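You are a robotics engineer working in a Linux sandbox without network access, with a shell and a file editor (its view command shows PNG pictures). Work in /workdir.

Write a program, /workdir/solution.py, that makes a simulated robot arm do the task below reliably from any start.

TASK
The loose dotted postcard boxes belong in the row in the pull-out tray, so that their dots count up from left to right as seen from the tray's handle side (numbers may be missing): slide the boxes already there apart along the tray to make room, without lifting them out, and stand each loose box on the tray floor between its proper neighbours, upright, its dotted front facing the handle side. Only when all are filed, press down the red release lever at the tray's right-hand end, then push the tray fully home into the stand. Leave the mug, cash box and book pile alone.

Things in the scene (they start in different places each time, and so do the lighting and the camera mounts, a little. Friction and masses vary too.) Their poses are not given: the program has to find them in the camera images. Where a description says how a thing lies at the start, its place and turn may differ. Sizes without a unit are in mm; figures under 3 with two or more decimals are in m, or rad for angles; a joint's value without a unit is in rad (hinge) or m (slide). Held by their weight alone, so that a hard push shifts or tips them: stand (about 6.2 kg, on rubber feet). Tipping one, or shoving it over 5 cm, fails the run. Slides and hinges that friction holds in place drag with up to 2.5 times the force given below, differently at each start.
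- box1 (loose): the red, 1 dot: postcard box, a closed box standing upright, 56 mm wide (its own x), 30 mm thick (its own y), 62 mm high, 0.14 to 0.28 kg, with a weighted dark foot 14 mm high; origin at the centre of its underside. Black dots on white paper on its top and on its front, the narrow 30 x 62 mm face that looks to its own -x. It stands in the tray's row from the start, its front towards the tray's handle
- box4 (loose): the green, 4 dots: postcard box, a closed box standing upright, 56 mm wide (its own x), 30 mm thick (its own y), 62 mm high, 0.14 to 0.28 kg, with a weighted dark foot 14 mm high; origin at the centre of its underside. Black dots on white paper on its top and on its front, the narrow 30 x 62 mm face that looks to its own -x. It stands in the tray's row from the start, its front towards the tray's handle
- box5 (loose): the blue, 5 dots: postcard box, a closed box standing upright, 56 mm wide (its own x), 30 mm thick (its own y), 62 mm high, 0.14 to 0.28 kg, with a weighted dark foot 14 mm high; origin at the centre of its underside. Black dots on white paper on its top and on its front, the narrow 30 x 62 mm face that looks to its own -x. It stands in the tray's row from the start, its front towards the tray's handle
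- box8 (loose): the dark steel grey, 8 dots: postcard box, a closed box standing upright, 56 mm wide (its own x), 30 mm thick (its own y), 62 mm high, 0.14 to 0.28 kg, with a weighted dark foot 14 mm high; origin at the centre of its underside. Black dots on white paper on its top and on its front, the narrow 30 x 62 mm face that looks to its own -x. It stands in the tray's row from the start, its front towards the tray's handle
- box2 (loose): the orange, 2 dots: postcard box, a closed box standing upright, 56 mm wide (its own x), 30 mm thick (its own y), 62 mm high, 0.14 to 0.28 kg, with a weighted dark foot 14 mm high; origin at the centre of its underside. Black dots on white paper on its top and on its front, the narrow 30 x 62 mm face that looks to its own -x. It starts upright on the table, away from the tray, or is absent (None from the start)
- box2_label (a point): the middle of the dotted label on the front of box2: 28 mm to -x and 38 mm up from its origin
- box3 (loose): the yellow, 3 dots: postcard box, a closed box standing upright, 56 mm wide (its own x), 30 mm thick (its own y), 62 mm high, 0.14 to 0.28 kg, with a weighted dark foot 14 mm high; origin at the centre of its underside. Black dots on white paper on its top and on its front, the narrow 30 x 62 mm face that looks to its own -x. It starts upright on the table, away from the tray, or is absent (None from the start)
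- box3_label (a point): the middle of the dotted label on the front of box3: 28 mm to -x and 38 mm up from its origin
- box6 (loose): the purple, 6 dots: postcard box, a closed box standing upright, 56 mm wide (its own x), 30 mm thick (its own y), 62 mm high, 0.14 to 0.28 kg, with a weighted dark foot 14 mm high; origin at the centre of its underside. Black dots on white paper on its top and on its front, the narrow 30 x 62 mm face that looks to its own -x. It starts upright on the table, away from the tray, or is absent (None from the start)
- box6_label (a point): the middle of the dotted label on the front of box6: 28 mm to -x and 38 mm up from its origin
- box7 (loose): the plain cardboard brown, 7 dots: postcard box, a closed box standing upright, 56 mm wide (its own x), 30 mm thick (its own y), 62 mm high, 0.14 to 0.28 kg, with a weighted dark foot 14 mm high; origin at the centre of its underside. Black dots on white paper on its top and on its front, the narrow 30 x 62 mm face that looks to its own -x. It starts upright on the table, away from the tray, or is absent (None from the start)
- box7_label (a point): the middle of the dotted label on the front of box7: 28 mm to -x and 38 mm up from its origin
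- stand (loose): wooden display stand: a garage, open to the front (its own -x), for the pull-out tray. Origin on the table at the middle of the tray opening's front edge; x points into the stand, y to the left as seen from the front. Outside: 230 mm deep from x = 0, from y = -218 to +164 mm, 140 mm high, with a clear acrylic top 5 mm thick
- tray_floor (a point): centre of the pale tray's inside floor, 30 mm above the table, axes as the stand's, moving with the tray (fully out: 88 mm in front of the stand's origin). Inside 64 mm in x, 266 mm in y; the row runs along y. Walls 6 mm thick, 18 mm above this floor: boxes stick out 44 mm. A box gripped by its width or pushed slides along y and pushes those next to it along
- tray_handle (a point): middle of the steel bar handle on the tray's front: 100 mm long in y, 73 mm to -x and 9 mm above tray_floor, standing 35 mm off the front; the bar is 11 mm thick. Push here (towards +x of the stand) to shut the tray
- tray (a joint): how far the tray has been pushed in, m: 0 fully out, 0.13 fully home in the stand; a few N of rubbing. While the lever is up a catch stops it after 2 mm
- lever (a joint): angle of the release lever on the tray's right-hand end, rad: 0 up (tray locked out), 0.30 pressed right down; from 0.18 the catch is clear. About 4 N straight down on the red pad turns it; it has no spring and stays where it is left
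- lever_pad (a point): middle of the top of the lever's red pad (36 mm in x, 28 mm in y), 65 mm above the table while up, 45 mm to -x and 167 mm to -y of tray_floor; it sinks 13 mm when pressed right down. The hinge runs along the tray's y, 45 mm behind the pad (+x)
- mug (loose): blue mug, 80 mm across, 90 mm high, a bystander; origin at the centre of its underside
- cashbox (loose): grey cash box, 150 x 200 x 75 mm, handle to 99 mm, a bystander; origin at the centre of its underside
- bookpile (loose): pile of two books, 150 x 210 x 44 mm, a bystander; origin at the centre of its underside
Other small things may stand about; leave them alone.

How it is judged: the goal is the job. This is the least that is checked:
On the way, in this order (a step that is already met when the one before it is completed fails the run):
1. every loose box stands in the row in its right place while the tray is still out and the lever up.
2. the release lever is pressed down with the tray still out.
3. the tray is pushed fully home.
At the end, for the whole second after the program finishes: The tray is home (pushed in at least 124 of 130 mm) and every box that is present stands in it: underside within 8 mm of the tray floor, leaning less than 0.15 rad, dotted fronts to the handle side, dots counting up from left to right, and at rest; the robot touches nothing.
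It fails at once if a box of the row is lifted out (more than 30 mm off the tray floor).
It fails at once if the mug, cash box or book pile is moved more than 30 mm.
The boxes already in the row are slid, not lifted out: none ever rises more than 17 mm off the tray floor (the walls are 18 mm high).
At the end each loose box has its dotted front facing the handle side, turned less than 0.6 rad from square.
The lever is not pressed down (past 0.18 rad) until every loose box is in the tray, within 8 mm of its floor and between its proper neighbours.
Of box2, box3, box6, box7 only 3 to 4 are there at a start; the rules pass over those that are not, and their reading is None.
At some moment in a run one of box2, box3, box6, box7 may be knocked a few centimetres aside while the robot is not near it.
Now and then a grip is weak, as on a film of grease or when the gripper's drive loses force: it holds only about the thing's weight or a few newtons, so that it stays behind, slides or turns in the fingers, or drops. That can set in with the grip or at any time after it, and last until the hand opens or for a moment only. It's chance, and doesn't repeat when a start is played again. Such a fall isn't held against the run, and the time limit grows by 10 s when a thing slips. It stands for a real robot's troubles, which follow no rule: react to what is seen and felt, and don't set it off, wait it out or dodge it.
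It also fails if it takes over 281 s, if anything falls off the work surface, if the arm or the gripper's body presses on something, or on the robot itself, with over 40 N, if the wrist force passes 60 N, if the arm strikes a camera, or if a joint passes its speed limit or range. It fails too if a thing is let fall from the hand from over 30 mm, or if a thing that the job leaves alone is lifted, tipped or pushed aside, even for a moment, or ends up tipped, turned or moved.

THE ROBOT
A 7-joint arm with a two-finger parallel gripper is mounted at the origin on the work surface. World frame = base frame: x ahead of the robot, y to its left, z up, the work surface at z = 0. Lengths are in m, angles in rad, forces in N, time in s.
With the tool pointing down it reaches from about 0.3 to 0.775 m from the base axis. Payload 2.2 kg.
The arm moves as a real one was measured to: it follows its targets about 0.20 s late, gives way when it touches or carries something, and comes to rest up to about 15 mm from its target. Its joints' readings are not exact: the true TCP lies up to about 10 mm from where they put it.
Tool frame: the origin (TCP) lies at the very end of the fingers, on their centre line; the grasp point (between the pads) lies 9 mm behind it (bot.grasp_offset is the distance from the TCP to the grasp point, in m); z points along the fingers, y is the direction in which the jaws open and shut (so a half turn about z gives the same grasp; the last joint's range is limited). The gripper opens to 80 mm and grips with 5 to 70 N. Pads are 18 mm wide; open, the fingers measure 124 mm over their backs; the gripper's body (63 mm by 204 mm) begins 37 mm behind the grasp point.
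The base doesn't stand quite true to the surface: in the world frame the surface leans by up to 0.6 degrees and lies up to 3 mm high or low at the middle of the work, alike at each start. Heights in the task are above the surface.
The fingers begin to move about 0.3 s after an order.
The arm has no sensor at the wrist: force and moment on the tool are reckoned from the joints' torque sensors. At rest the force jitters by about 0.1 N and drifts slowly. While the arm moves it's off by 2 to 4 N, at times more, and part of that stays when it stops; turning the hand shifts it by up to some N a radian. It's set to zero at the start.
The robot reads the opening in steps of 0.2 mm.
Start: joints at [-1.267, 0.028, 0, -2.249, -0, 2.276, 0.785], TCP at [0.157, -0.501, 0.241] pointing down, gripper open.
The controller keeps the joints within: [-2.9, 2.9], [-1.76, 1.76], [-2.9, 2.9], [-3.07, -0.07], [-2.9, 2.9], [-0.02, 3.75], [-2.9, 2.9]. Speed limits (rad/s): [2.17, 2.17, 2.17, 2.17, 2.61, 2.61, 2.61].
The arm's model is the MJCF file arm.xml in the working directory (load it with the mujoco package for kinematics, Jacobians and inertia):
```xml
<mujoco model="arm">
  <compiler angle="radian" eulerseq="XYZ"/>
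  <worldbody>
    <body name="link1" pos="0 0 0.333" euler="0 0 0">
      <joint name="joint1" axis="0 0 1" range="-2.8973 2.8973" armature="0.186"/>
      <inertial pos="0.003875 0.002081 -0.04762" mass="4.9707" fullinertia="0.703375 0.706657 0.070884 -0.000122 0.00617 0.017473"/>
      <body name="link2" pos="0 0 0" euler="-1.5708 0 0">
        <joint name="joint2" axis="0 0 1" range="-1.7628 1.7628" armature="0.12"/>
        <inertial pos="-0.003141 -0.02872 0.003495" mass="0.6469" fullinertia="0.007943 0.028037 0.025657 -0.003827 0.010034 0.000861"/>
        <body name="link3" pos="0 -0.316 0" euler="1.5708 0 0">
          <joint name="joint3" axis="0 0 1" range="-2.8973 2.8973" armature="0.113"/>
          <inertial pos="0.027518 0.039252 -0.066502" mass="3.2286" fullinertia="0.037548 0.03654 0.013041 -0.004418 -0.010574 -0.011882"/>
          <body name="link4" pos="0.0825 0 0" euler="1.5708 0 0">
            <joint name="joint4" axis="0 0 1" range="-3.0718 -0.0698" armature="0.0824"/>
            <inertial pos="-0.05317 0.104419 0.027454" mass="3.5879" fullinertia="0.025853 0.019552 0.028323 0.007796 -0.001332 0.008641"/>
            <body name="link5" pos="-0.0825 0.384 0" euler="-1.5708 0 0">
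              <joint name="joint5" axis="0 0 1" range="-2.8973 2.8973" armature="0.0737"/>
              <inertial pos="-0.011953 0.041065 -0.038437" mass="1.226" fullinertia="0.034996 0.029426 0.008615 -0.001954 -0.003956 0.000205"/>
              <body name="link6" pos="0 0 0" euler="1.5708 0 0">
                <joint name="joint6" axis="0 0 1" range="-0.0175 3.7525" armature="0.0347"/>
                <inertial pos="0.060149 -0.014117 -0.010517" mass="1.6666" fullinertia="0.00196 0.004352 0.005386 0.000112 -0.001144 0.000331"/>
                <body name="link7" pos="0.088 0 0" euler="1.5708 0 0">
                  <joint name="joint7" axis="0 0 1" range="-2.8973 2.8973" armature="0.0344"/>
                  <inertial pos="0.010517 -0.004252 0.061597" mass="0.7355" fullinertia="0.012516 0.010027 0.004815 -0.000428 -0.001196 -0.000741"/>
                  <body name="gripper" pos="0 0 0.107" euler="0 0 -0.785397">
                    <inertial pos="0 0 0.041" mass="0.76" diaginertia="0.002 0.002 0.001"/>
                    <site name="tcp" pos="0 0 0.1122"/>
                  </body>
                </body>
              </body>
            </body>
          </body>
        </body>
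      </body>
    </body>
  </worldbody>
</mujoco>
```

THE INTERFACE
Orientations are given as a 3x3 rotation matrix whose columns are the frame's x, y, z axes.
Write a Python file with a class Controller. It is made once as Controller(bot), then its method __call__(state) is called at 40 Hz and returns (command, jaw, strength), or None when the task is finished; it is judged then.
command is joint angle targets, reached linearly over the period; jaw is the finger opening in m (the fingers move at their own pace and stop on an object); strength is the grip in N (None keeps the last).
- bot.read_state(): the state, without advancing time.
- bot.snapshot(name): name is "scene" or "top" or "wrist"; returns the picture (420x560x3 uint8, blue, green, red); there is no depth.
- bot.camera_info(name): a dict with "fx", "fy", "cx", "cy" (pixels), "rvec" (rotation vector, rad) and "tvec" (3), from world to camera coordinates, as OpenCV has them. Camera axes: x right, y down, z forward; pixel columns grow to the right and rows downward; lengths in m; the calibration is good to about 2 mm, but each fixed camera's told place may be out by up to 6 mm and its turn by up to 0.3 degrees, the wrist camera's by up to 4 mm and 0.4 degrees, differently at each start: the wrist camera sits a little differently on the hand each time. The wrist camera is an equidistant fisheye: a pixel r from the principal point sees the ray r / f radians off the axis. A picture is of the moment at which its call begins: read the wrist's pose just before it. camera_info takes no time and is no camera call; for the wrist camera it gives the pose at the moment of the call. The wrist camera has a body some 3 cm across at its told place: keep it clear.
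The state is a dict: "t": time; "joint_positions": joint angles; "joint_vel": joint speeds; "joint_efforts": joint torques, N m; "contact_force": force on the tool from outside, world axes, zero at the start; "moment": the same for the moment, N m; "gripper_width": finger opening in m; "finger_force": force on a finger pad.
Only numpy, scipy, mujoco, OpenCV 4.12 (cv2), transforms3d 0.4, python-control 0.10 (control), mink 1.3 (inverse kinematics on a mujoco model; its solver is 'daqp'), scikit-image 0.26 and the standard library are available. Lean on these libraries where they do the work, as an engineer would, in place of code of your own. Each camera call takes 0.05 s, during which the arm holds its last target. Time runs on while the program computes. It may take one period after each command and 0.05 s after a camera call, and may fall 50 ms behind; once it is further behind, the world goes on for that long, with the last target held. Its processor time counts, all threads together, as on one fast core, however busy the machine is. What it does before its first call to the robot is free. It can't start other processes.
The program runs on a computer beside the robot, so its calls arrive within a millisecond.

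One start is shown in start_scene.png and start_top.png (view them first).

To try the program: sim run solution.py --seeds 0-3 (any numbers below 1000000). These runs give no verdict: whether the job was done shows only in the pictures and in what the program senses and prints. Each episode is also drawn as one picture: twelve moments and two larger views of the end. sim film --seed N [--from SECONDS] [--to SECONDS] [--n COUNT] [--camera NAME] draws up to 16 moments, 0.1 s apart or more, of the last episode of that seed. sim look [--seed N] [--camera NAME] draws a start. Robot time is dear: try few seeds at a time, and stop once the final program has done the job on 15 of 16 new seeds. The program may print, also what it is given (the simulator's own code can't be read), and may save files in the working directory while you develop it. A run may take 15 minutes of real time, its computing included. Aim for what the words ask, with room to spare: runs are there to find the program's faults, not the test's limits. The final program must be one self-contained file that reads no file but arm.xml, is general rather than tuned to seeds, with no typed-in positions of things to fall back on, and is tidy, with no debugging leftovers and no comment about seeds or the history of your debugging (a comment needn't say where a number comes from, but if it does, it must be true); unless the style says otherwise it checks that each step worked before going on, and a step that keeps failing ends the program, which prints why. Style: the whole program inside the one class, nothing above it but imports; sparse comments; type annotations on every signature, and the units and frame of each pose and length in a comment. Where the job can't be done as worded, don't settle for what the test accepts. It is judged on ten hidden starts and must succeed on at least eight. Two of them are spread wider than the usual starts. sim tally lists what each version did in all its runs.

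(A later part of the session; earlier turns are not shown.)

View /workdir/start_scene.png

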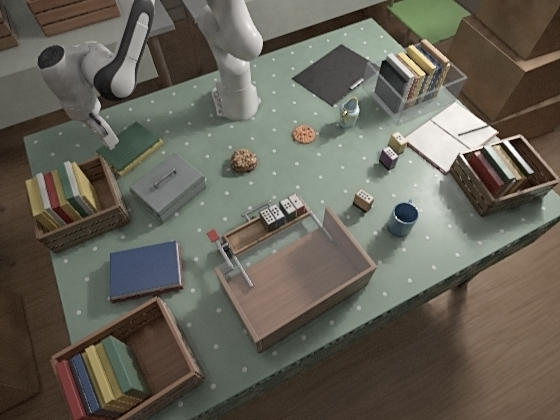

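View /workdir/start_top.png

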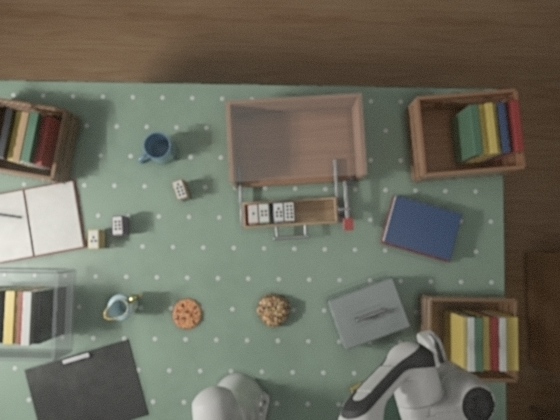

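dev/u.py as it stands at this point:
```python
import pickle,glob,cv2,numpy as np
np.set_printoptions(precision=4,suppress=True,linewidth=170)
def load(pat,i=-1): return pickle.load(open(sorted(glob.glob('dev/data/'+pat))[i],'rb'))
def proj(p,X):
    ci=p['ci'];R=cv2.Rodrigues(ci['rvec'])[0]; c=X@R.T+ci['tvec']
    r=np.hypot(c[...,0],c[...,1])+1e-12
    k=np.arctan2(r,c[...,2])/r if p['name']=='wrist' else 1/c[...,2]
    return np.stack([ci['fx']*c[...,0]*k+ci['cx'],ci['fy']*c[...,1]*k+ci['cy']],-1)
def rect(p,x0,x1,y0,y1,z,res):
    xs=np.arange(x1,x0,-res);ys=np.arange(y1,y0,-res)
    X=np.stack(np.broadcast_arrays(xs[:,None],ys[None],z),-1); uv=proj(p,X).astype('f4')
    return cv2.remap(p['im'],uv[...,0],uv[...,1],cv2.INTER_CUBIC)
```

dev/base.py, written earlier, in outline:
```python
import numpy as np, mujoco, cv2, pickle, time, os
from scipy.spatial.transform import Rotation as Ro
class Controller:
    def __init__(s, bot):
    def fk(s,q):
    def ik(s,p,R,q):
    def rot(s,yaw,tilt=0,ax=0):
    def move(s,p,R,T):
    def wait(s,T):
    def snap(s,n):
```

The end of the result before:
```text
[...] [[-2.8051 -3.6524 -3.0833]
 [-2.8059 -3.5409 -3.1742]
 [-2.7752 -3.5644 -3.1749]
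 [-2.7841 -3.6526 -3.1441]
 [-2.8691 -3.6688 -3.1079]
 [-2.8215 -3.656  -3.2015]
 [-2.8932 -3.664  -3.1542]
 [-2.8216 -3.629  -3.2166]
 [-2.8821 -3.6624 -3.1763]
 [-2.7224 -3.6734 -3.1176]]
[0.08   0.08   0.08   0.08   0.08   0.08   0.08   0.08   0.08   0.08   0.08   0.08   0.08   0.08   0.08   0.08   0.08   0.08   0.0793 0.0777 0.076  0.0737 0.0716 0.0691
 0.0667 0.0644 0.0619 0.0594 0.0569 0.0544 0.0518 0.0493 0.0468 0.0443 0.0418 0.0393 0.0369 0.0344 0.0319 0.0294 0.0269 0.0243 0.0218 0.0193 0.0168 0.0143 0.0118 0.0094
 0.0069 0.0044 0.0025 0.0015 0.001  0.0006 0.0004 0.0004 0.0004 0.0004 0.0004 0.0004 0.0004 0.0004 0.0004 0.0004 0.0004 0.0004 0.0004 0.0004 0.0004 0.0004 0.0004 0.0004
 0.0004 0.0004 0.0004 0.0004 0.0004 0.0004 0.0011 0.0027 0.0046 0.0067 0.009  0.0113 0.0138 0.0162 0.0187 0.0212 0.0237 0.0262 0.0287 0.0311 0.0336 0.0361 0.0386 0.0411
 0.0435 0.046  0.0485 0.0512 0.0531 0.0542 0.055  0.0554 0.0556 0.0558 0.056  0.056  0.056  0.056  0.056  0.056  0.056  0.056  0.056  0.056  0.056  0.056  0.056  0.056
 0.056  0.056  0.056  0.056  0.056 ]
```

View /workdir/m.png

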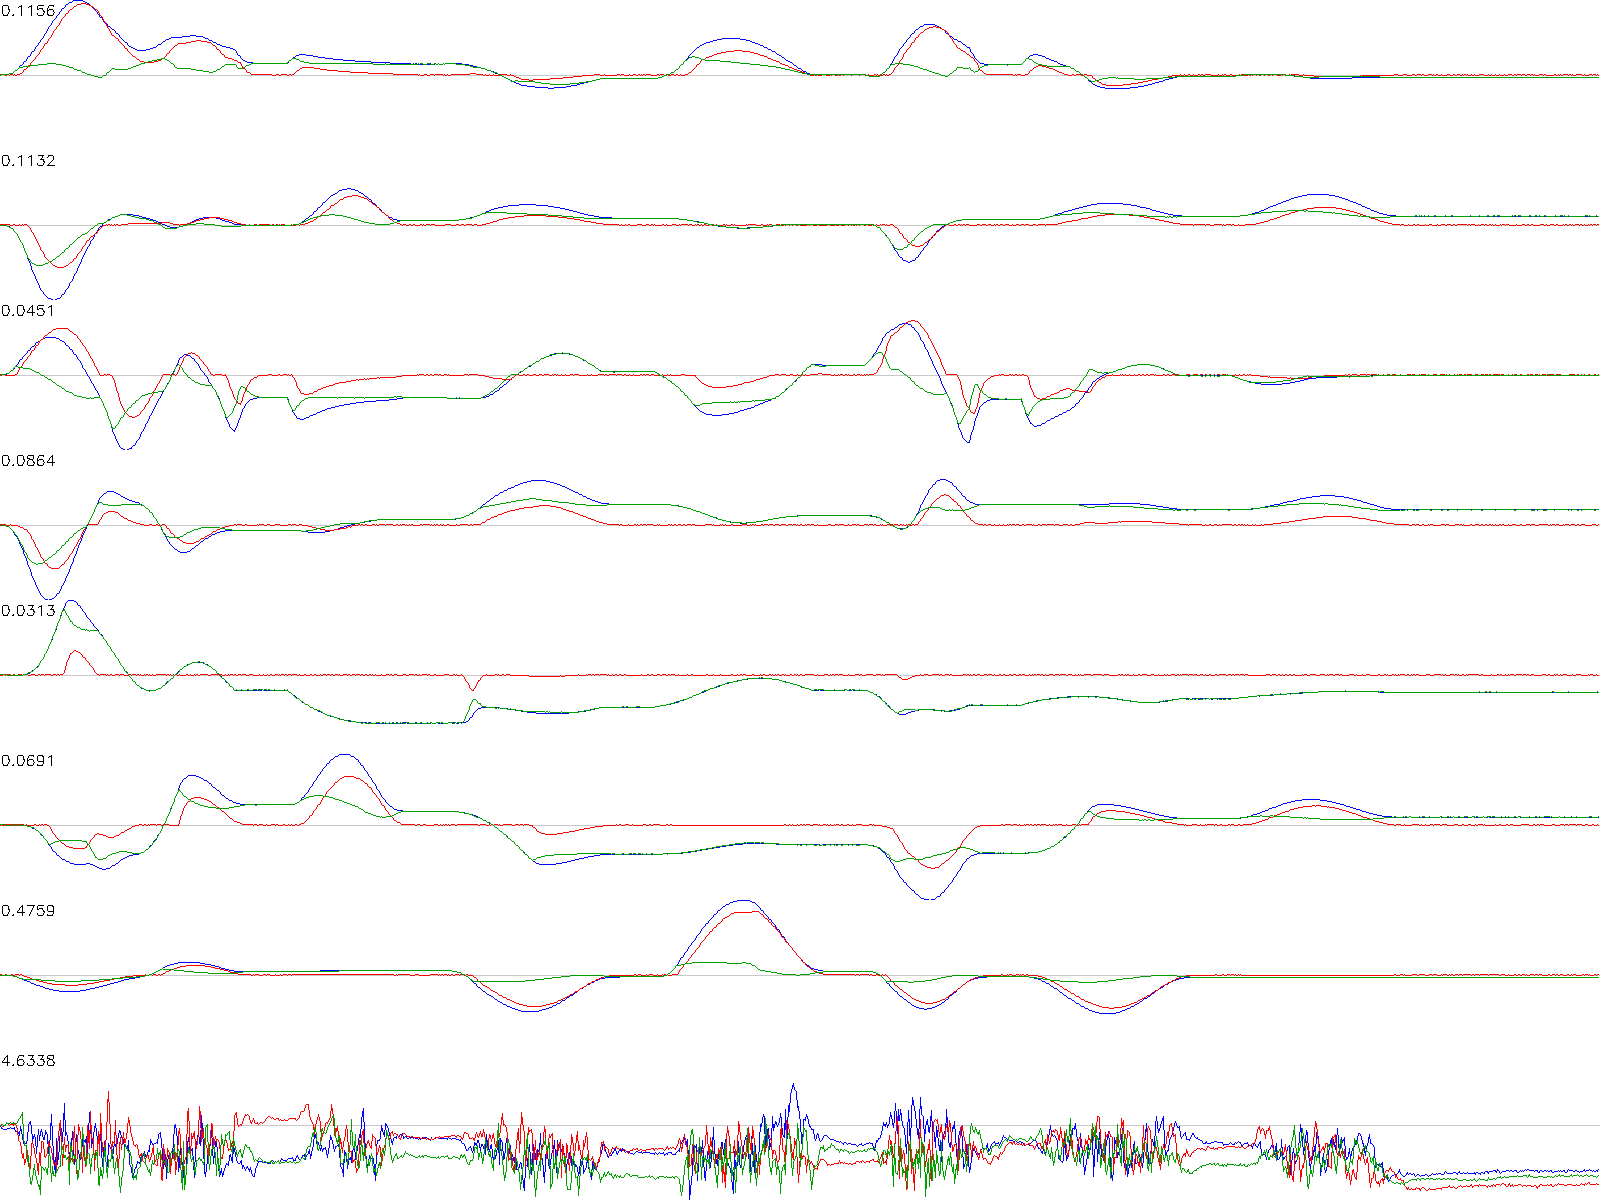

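```bash
cd /workdir; cat > dev/ident.py <<'E'
from u import *
import mujoco
log,pics=load('e1*')
t=np.array([l['t'] for l in log]);q=np.array([l['joint_positions'] for l in log]);c=np.array([l['cmd'] for l in log]);v=np.array([l['joint_vel'] for l in log]);tau=np.array([l['joint_efforts'] for l in log])
m=mujoco.MjModel.from_xml_path('arm.xml');d=mujoco.MjData(m);m.opt.gravity[:]=0
a=np.gradient(v,t,axis=0)
for site in (0,0.1122):
 m.site_pos[0,2]=site; m.site_sameframe[0]=0
 for dl in (0.025,0.04,0.05,0.06,0.075,0.1):
  A=[];b=[]
  cd=np.array([np.interp(t-dl,t,c[:,j]) for j in range(7)]).T
  for i in range(3,len(t)-3):
    d.qpos[:]=q[i];d.qvel[:]=v[i];d.qacc[:]=a[i];mujoco.mj_inverse(m,d)
    J=np.zeros((6,7));mujoco.mj_jacSite(m,d,J[:3],J[3:],0);e=cd[i]-q[i]
    P=J[:3].T@J[:3];Q=J[3:].T@J[3:]
    M=np.c_[np.diag(e),P@e,Q@e,-np.diag(v[i]),-P@v[i],-Q@v[i],-np.diag(v[i]>0).astype(float),np.diag(v[i]<0)]
    for j in range(7):
      if np.abs(v[i-1:i+2,j]).min()>0.01: A.append(M[j]);b.append(d.qfrc_inverse[j])
  A=np.array(A);b=np.array(b)
  pri=np.array([40,30,50,25,35,25,10.]); k=A[:,7:]; y=b-A[:,:7]@pri
  x=np.linalg.lstsq(k,y)[0]; print(site,dl,np.std(k@x-y),np.std(b),np.round(x,2))
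E
python dev/ident.py
```

```text
0 0.025 0.11828344145666232 0.2834264834584112 [196.88   2.36   7.89   8.34   9.59   7.43   6.34   4.72   2.    27.54   0.42   0.79   0.2    0.46   0.94   0.77   0.35   0.22   0.47   1.21   0.52   0.13   0.5    0.49
   0.2 ]
0 0.04 0.1034050391873082 0.2834264834584112 [232.56   4.33   7.3    8.09   9.13   7.12   5.72   4.25   1.85  30.11   0.76   0.82   0.18   0.5    1.03   0.81   0.4    0.25   0.48   1.34   0.51   0.13   0.57   0.49
   0.23]
0 0.05 0.09338718633170937 0.2834264834584112 [261.47   6.02   6.91   7.94   8.79   6.92   5.32   3.91   1.75  32.     1.02   0.84   0.16   0.53   1.1    0.84   0.44   0.27   0.48   1.44   0.5    0.13   0.62   0.5
   0.25]
0 0.06 0.0847062506160698 0.2834264834584112 [290.84   7.76   6.53   7.78   8.39   6.7    4.94   3.57   1.64  33.41   1.25   0.85   0.14   0.56   1.17   0.87   0.48   0.29   0.49   1.55   0.49   0.13   0.66   0.51
   0.28]
0 0.075 0.07545169532987905 0.2834264834584112 [344.05  10.79   5.95   7.59   7.67   6.4    4.4    3.03   1.49  35.63   1.6    0.88   0.11   0.62   1.3    0.91   0.55   0.33   0.49   1.73   0.48   0.12   0.72   0.52
   0.32]
0 0.1 0.08731136740899784 0.2834264834584112 [437.26  15.2    4.99   7.28   6.1    5.92   3.56   2.13   1.23  36.56   1.88   0.92   0.05   0.69   1.53   0.96   0.66   0.38   0.51   2.04   0.47   0.11   0.79   0.53
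   0.39]
0.1122 0.025 0.11488646865983425 0.2834264834584112 [186.87   1.81   8.5    7.7    9.11   7.82   7.9    4.58   2.02  25.39   0.3    0.67   0.13   0.53   1.03   0.9    0.51   0.21   0.51   1.13   0.6    0.13   0.47   0.51
   0.19]
0.1122 0.04 0.10612065421103016 0.2834264834584112 [213.61   3.55   8.01   7.35   8.51   7.55   7.21   4.12   1.87  26.61   0.6    0.68   0.1    0.58   1.11   0.95   0.57   0.23   0.53   1.21   0.6    0.13   0.53   0.53
   0.22]
0.1122 0.05 0.10320120791920638 0.2834264834584112 [233.39   4.98   7.7    7.12   8.05   7.38   6.74   3.8    1.76  27.26   0.82   0.68   0.08   0.61   1.17   0.99   0.62   0.25   0.54   1.28   0.6    0.13   0.57   0.54
   0.24]
0.1122 0.06 0.10344251436881535 0.2834264834584112 [251.73   6.37   7.39   6.89   7.53   7.19   6.28   3.48   1.66  27.34   1.     0.68   0.05   0.64   1.22   1.03   0.66   0.27   0.54   1.34   0.61   0.12   0.61   0.55
   0.26]
0.1122 0.075 0.11170628273092824 0.2834264834584112 [280.66   8.57   6.94   6.54   6.63   6.91   5.58   3.     1.51  27.     1.24   0.67   0.02   0.69   1.31   1.08   0.73   0.3    0.55   1.42   0.62   0.12   0.66   0.57
   0.29]
0.1122 0.1 0.1437515529906298 0.2834264834584112 [317.11  10.83   6.16   5.95   4.85   6.46   4.4    2.26   1.26  23.62   1.31   0.65  -0.03   0.74   1.42   1.13   0.8    0.32   0.55   1.52   0.64   0.11   0.7    0.59
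   0.33]
```

```bash
cd /workdir; cat > dev/trk.py <<'E'
import numpy as np, mujoco, collections, sys
from scipy.spatial.transform import Rotation as Ro
sys.path.insert(0,'dev'); from base import Controller as B
from u import load
KQ=np.array([40,30,50,25,35,25,10.]);DQ=np.array([4.5,7,6,6,3.5,2.3,1.2]);KX=np.array([400.]*3+[15]*3);DX=np.array([37.]*3+[2]*3)
FR=np.array([0.7,1.0,0.58,1.6,0.6,0.6,0.37])
def jac(m,d):
    J=np.zeros((6,7));mujoco.mj_jac(m,d,J[:3],J[3:],d.body('gripper').xpos,m.body('gripper').id);return J
class Sim:
    def __init__(s,q,fs=1,delay=0.075,st=0.25):
        s.m=mujoco.MjModel.from_xml_path('arm.xml');s.m.opt.gravity[:]=0;s.m.opt.timestep=0.00125;s.m.dof_frictionloss[:]=1;s.m.opt.noslip_iterations=3
        s.d=mujoco.MjData(s.m);s.d.qpos[:]=q;mujoco.mj_forward(s.m,s.d);s.fr=FR*fs;s.c=q.copy();s.b=collections.deque([q.copy()]*int(delay/0.00125));s.st=st;s.F=np.zeros(6)
    def step(s,c):
        for i in range(20):
            s.b.append(s.c+(c-s.c)*(i+1)/20);u=s.b.popleft();J=jac(s.m,s.d);e=u-s.d.qpos;v=s.d.qvel
            s.m.dof_frictionloss[:]=s.fr*(1+s.st*np.exp(-(v/0.01)**2))
            s.d.qfrc_applied[:]=KQ*e-DQ*v+J.T@(KX*(J@e)-DX*(J@v)+s.F);mujoco.mj_step(s.m,s.d)
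        s.c=c.copy();return s.d.qpos+np.random.randn(7)*3e-5
def replay():
    log,_=load('e1*');t=np.array([l['t'] for l in log]);q=np.array([l['joint_positions'] for l in log]);c=np.array([l['cmd'] for l in log])
    for dl in (0.05,0.075,0.1):
      for st in (0,0.25):
        S=Sim(q[0],delay=dl,st=st);o=[]
        for i in range(len(t)-1):
            for k in range(round((t[i+1]-t[i])/0.025)): x=S.step(c[i])
            o.append(x-q[i+1])
        print(dl,st,np.std(o,0))
def test(fs,al=0.7,e0=0.002,ki=3,kp=0.5,lag=4,v0=0.01,st=0.25,dead=0.0005):
    class Bot:
        def read_state(s): return dict(joint_positions=[0.4452,0.3,0,-2.1054,0,2.4,-0.3292])
    class C(B):
        def main(s):
            for p,R,T in [([0.52,0.3,0.12],s.rot(1.8),1.5),([0.53,0.29,0.05],s.rot(1.85),1.2),([0.53,0.29,0.15],s.rot(1.85),1.2),([0.58,0.0,0.15],s.rot(1.57,0.2),2.5),([0.583,0.004,0.15],s.rot(1.57,0.2),.6),([0.583,0.004,0.08],s.rot(1.57,0.2),1.5),([0.583,-0.08,0.08],s.rot(1.57,0.2),2)]:
                s.ph=0;yield from s.move(p,R,T);yield from s.wait(0.6);s.ph=1;yield
    c=C(Bot());S=Sim(c.q,fs,st=st);q=c.q.copy();H=[c.q.copy()]*10;I=np.zeros(7);E=[];out=[];M=np.zeros((7,7))
    for _ in c.g:
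        H.append(c.q.copy());v=(H[-1]-H[-2])*40;a=(H[-1]-2*H[-2]+H[-3])*1600;e=H[-1-lag]-q
        p1,R1=c.fk(H[-1-lag]);p2,R2=c.fk(q);J=jac(c.m,c.d);mujoco.mj_crb(c.m,c.d);mujoco.mj_forward(c.m,c.d);Ma=np.zeros(7);mujoco.mj_mulM(c.m,c.d,Ma,a)
        K=np.diag(KQ)+J.T@(KX[:,None]*J);D=np.diag(DQ)+J.T@(DX[:,None]*J)
        ed=e-np.clip(e,-dead,dead)
        I=np.clip(I+ki*0.025*K@ed,-FR,FR)
        tau=D@v+Ma+al*FR*np.tanh(v/v0+e/e0)+I+kp*K@e
        q=S.step(c.q+np.linalg.solve(K,tau))
        E.append(np.linalg.norm(p1-p2)*1e3)
        if c.ph: out.append((max(E),E[-1],Ro.from_matrix(R1@R2.T).magnitude()*1e3));E=[]
    return np.array(out)
if __name__=='__main__':
    replay()
    for kw in [dict(al=0,kp=0,ki=2),dict(),dict(ki=1.5),dict(ki=0),dict(al=.9),dict(kp=0),dict(kp=1),dict(e0=0.001),dict(e0=.004),dict(e0=.004,al=.9,ki=2),dict(lag=3),dict(dead=0)]:
        print(kw)
        for fs in (0.7,1,1.3):
            o=test(fs,**kw);print('  ',fs,np.round(o[:,0],1),np.round(o[:,1],1),np.round(o[:,2]))
E
python dev/trk.py
```

```bash
cd /workdir; for s in $(seq 6 29); do sim look --seed $s --camera top >/dev/null; done; python -c "
import cv2,numpy as np
im=[cv2.imread(f'pics/look_{i}.png')[70:350,30:430] for i in range(9,33)]
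cv2.imwrite('m.png',np.vstack([np.hstack(im[i:i+4]) for i in range(0,24,4)]))
"
```

View /workdir/m.png

```text
0.05 0 [0.0036 0.005  0.0014 0.0088 0.0039 0.0046 0.0122]
0.05 0.25 [0.0037 0.0057 0.0016 0.0099 0.0034 0.0057 0.0123]
0.075 0 [0.0012 0.005  0.0012 0.0093 0.0039 0.0049 0.0023]
0.075 0.25 [0.0013 0.0057 0.0014 0.0103 0.0034 0.0059 0.0021]
0.1 0 [0.0028 0.0056 0.0018 0.0099 0.0038 0.0055 0.0145]
0.1 0.25 [0.0028 0.0063 0.0019 0.0109 0.0033 0.0065 0.0143]
{'al': 0, 'kp': 0, 'ki': 2}
   0.7 [6.1 1.5 7.9 3.  5.2 2.1 1.2] [0.6 1.  2.3 2.5 2.3 0.3 1.1] [2. 4. 2. 3. 6. 0. 2.]
   1 [ 8.3  1.5 10.4  3.8  3.9  3.9  1.6] [0.9 1.5 3.7 2.5 3.8 0.4 0.2] [ 2.  8.  3.  3. 13.  1.  8.]
   1.3 [10.4  4.2 11.1  7.   2.5  4.8  5.3] [3.3 3.1 2.7 2.1 2.5 4.8 3.1] [6. 6. 6. 6. 8. 6. 7.]
{}
   0.7 [1.1 1.1 1.5 1.  1.6 1.3 1. ] [0.4 0.3 0.4 0.8 0.4 0.3 0.2] [2. 1. 0. 2. 1. 1. 1.]
   1 [2.7 1.5 4.3 2.4 3.1 1.5 1.2] [0.6 0.3 1.  1.  0.9 0.8 0.6] [1. 1. 1. 2. 1. 1. 1.]
   1.3 [4.5 1.9 5.7 3.1 3.8 2.4 2. ] [0.9 0.7 0.8 1.1 2.2 0.5 0.8] [2. 1. 1. 3. 5. 1. 1.]
{'ki': 1.5}
   0.7 [1.1 1.  1.2 0.9 1.  0.9 1. ] [0.3 0.2 0.1 0.6 0.4 0.3 0.1] [2. 1. 1. 2. 1. 1. 1.]
   1 [2.8 1.2 4.8 2.4 3.7 1.3 1.4] [1.  0.1 1.6 0.9 1.  0.5 0.4] [2. 1. 2. 3. 3. 1. 3.]
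   1.3 [4.7 1.8 5.9 3.8 3.4 3.6 2.1] [1.7 0.3 3.8 0.7 3.3 1.3 1.4] [4. 2. 5. 3. 6. 1. 2.]
{'ki': 0}
   0.7 [1.1 0.9 1.1 0.8 0.9 0.9 1.2] [0.4 0.2 0.2 0.5 0.2 0.5 1. ] [2. 0. 2. 1. 1. 1. 1.]
   1 [2.9 2.8 3.2 2.5 2.9 2.9 3.2] [2.2 2.1 1.9 1.6 2.9 2.3 1.9] [4. 3. 4. 5. 4. 3. 3.]
   1.3 [5.  5.  4.1 3.9 2.4 4.2 5.6] [4.3 4.1 2.1 2.4 1.8 4.2 4.1] [9. 7. 6. 8. 8. 6. 5.]
{'al': 0.9}
   0.7 [1.7 1.1 2.6 1.6 2.1 1.2 1.5] [0.2 0.4 0.6 0.5 0.8 0.1 0.5] [1. 1. 1. 1. 1. 1. 1.]
   1 [1.7 1.1 2.3 1.7 1.3 1.3 1.4] [0.5 0.3 0.4 0.8 0.2 0.4 0.4] [2. 1. 2. 2. 2. 1. 1.]
   1.3 [3.4 1.7 4.9 2.8 3.6 1.5 1.9] [0.7 0.4 0.5 1.  0.5 0.6 0.6] [2. 1. 2. 3. 3. 1. 2.]
{'kp': 0}
   0.7 [1.1 1.1 1.8 1.3 1.2 1.5 1.3] [0.4 0.2 0.5 0.8 0.6 0.6 0.3] [2. 1. 3. 2. 2. 1. 1.]
   1 [3.2 1.6 4.8 2.6 3.9 1.3 1.5] [0.6 0.5 0.8 1.5 0.6 0.3 0.5] [2. 1. 1. 3. 2. 2. 1.]
   1.3 [5.4 2.9 7.1 2.9 3.9 2.7 1.5] [0.6 1.3 1.3 1.5 2.7 0.6 0.9] [1. 2. 7. 3. 2. 3. 1.]
{'kp': 1}
   0.7 [1.1 1.2 1.3 1.  1.8 1.9 1.9] [0.4 0.2 0.3 0.8 0.5 0.3 0.4] [1. 1. 1. 2. 1. 1. 1.]
   1 [2.4 1.7 3.9 2.6 2.3 1.6 1.4] [0.7 0.2 0.7 1.2 1.5 0.3 0.1] [2. 2. 1. 3. 5. 2. 1.]
   1.3 [3.8 2.1 5.9 3.  3.6 2.2 2. ] [0.9 0.7 0.3 0.6 2.2 0.3 1. ] [3. 2. 1. 3. 6. 2. 2.]
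{'e0': 0.001}
   0.7 [1.1 0.9 1.4 1.  1.5 1.2 1.4] [0.4 0.4 0.4 0.7 0.3 0.4 0.2] [2. 1. 1. 2. 1. 1. 1.]
   1 [2.7 1.2 4.5 2.4 3.  1.4 1.3] [0.6 0.5 0.6 1.  0.9 0.3 0.6] [1. 1. 2. 2. 1. 1. 1.]
   1.3 [4.5 2.1 5.5 3.3 3.8 2.3 2. ] [0.9 0.8 0.3 1.  2.1 0.5 1.1] [2. 1. 1. 3. 5. 1. 3.]
{'e0': 0.004}
   0.7 [1.1 1.1 1.6 1.1 1.3 0.9 1. ] [0.3 0.3 0.6 0.7 0.4 0.2 0.5] [2. 1. 1. 2. 1. 1. 1.]
   1 [2.7 1.4 4.3 2.5 3.3 1.6 1.9] [0.6 0.2 1.  0.9 0.9 0.5 0.5] [2. 1. 0. 2. 1. 1. 1.]
   1.3 [4.5 1.7 5.7 3.1 3.5 2.9 2. ] [0.9 0.8 0.8 1.2 3.2 0.4 0.8] [2. 1. 1. 5. 4. 2. 1.]
{'e0': 0.004, 'al': 0.9, 'ki': 2}
   0.7 [1.7 1.  2.8 1.5 2.4 1.4 1.5] [0.3 0.2 0.5 0.7 0.6 0.1 0.5] [1. 1. 2. 1. 1. 1. 1.]
   1 [1.7 1.1 2.3 2.  2.  1.2 1.6] [0.5 0.1 0.7 0.7 0.4 0.3 0.7] [2. 1. 1. 2. 2. 1. 1.]
   1.3 [3.5 1.5 5.1 2.9 3.9 1.5 1.4] [1.1 0.2 0.9 1.  1.8 0.3 0.5] [2. 1. 2. 4. 4. 2. 2.]
{'lag': 3}
   0.7 [1.8 3.  2.3 2.5 1.4 1.7 1.4] [0.6 0.7 0.5 0.6 0.9 1.  0.2] [2. 1. 1. 1. 1. 1. 1.]
   1 [3.5 2.5 4.3 3.2 2.5 1.6 2.4] [0.3 1.2 1.4 1.3 1.  0.9 0.6] [2. 1. 1. 2. 5. 1. 1.]
   1.3 [5.1 2.3 6.3 3.6 4.2 2.1 2.4] [0.2 1.4 0.9 1.4 1.7 0.9 0.9] [2. 2. 3. 3. 1. 2. 2.]
{'dead': 0}
   0.7 [1.1 1.  1.5 1.3 2.  1.7 0.9] [0.5 0.4 0.6 0.7 0.6 0.2 0.1] [2. 1. 1. 2. 1. 0. 1.]
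   1 [2.7 1.6 4.4 2.3 2.9 1.2 1.4] [0.7 0.4 0.9 1.  0.6 0.1 0.4] [1. 1. 1. 2. 3. 1. 1.]
   1.3 [4.4 2.  5.8 2.9 3.9 1.7 1.8] [0.8 0.8 0.8 1.2 1.9 0.6 0.6] [2. 1. 2. 3. 5. 1. 2.]
```

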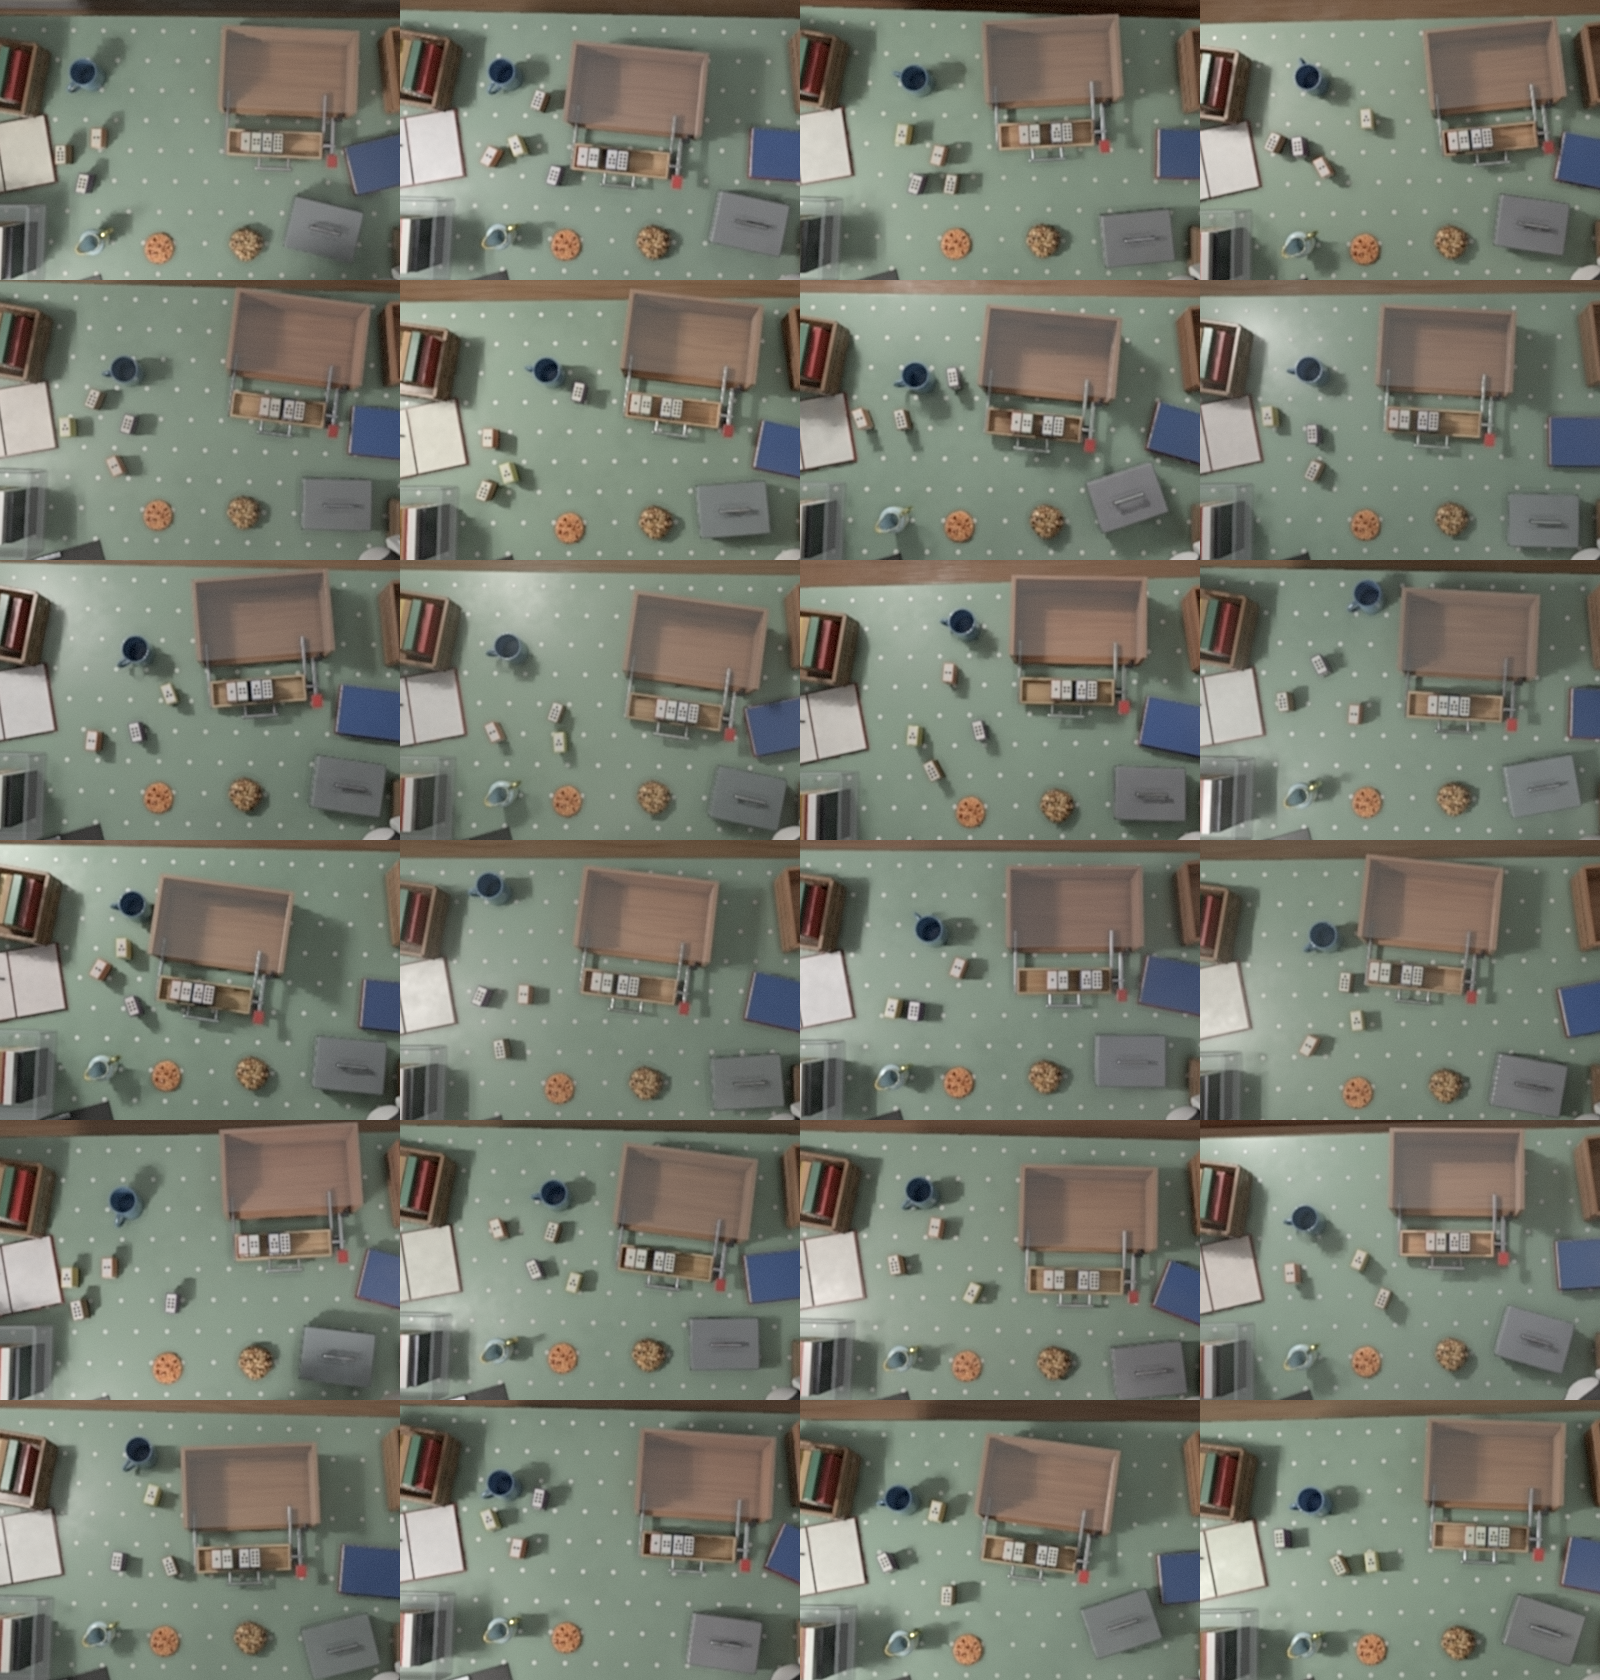

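```bash
cd /workdir; cat > dev/v.py <<'E'
from u import *
log,pics=load('e1*')
W=[p for p in pics if p['name']=='wrist']
def plane(p,o,a,b,w,h,res):
    X=o+(np.arange(w)*res)[None,:,None]*np.array(a)+(np.arange(h)*res)[:,None,None]*np.array(b); uv=proj(p,X).astype('f4')
    return cv2.remap(p['im'],uv[...,0],uv[...,1],cv2.INTER_CUBIC)
a=plane(W[2],np.array([0.5635,0.06,0.1]),[0,-1,0],[0,0,-1],800,450,0.0002)
b=plane(W[3],np.array([0.5630,0.06,0.1]),[0,-1,0],[0,0,-1],800,450,0.0002)
def tool(p,x):
    o,B=p['fk']; return plane(p,o+B@[x,-0.06,0.01],B[:,1],-B[:,2],800,350,0.00015)
c=tool(W[8],0.009);d=tool(W[9],0.009);e=tool(W[1],0.009);f=tool(W[3],0.009)
cv2.imwrite('m.png',np.vstack([np.hstack([a,b]),np.hstack([c,d]),np.hstack([e,f])]))
E
python dev/v.py
```

View /workdir/m.png

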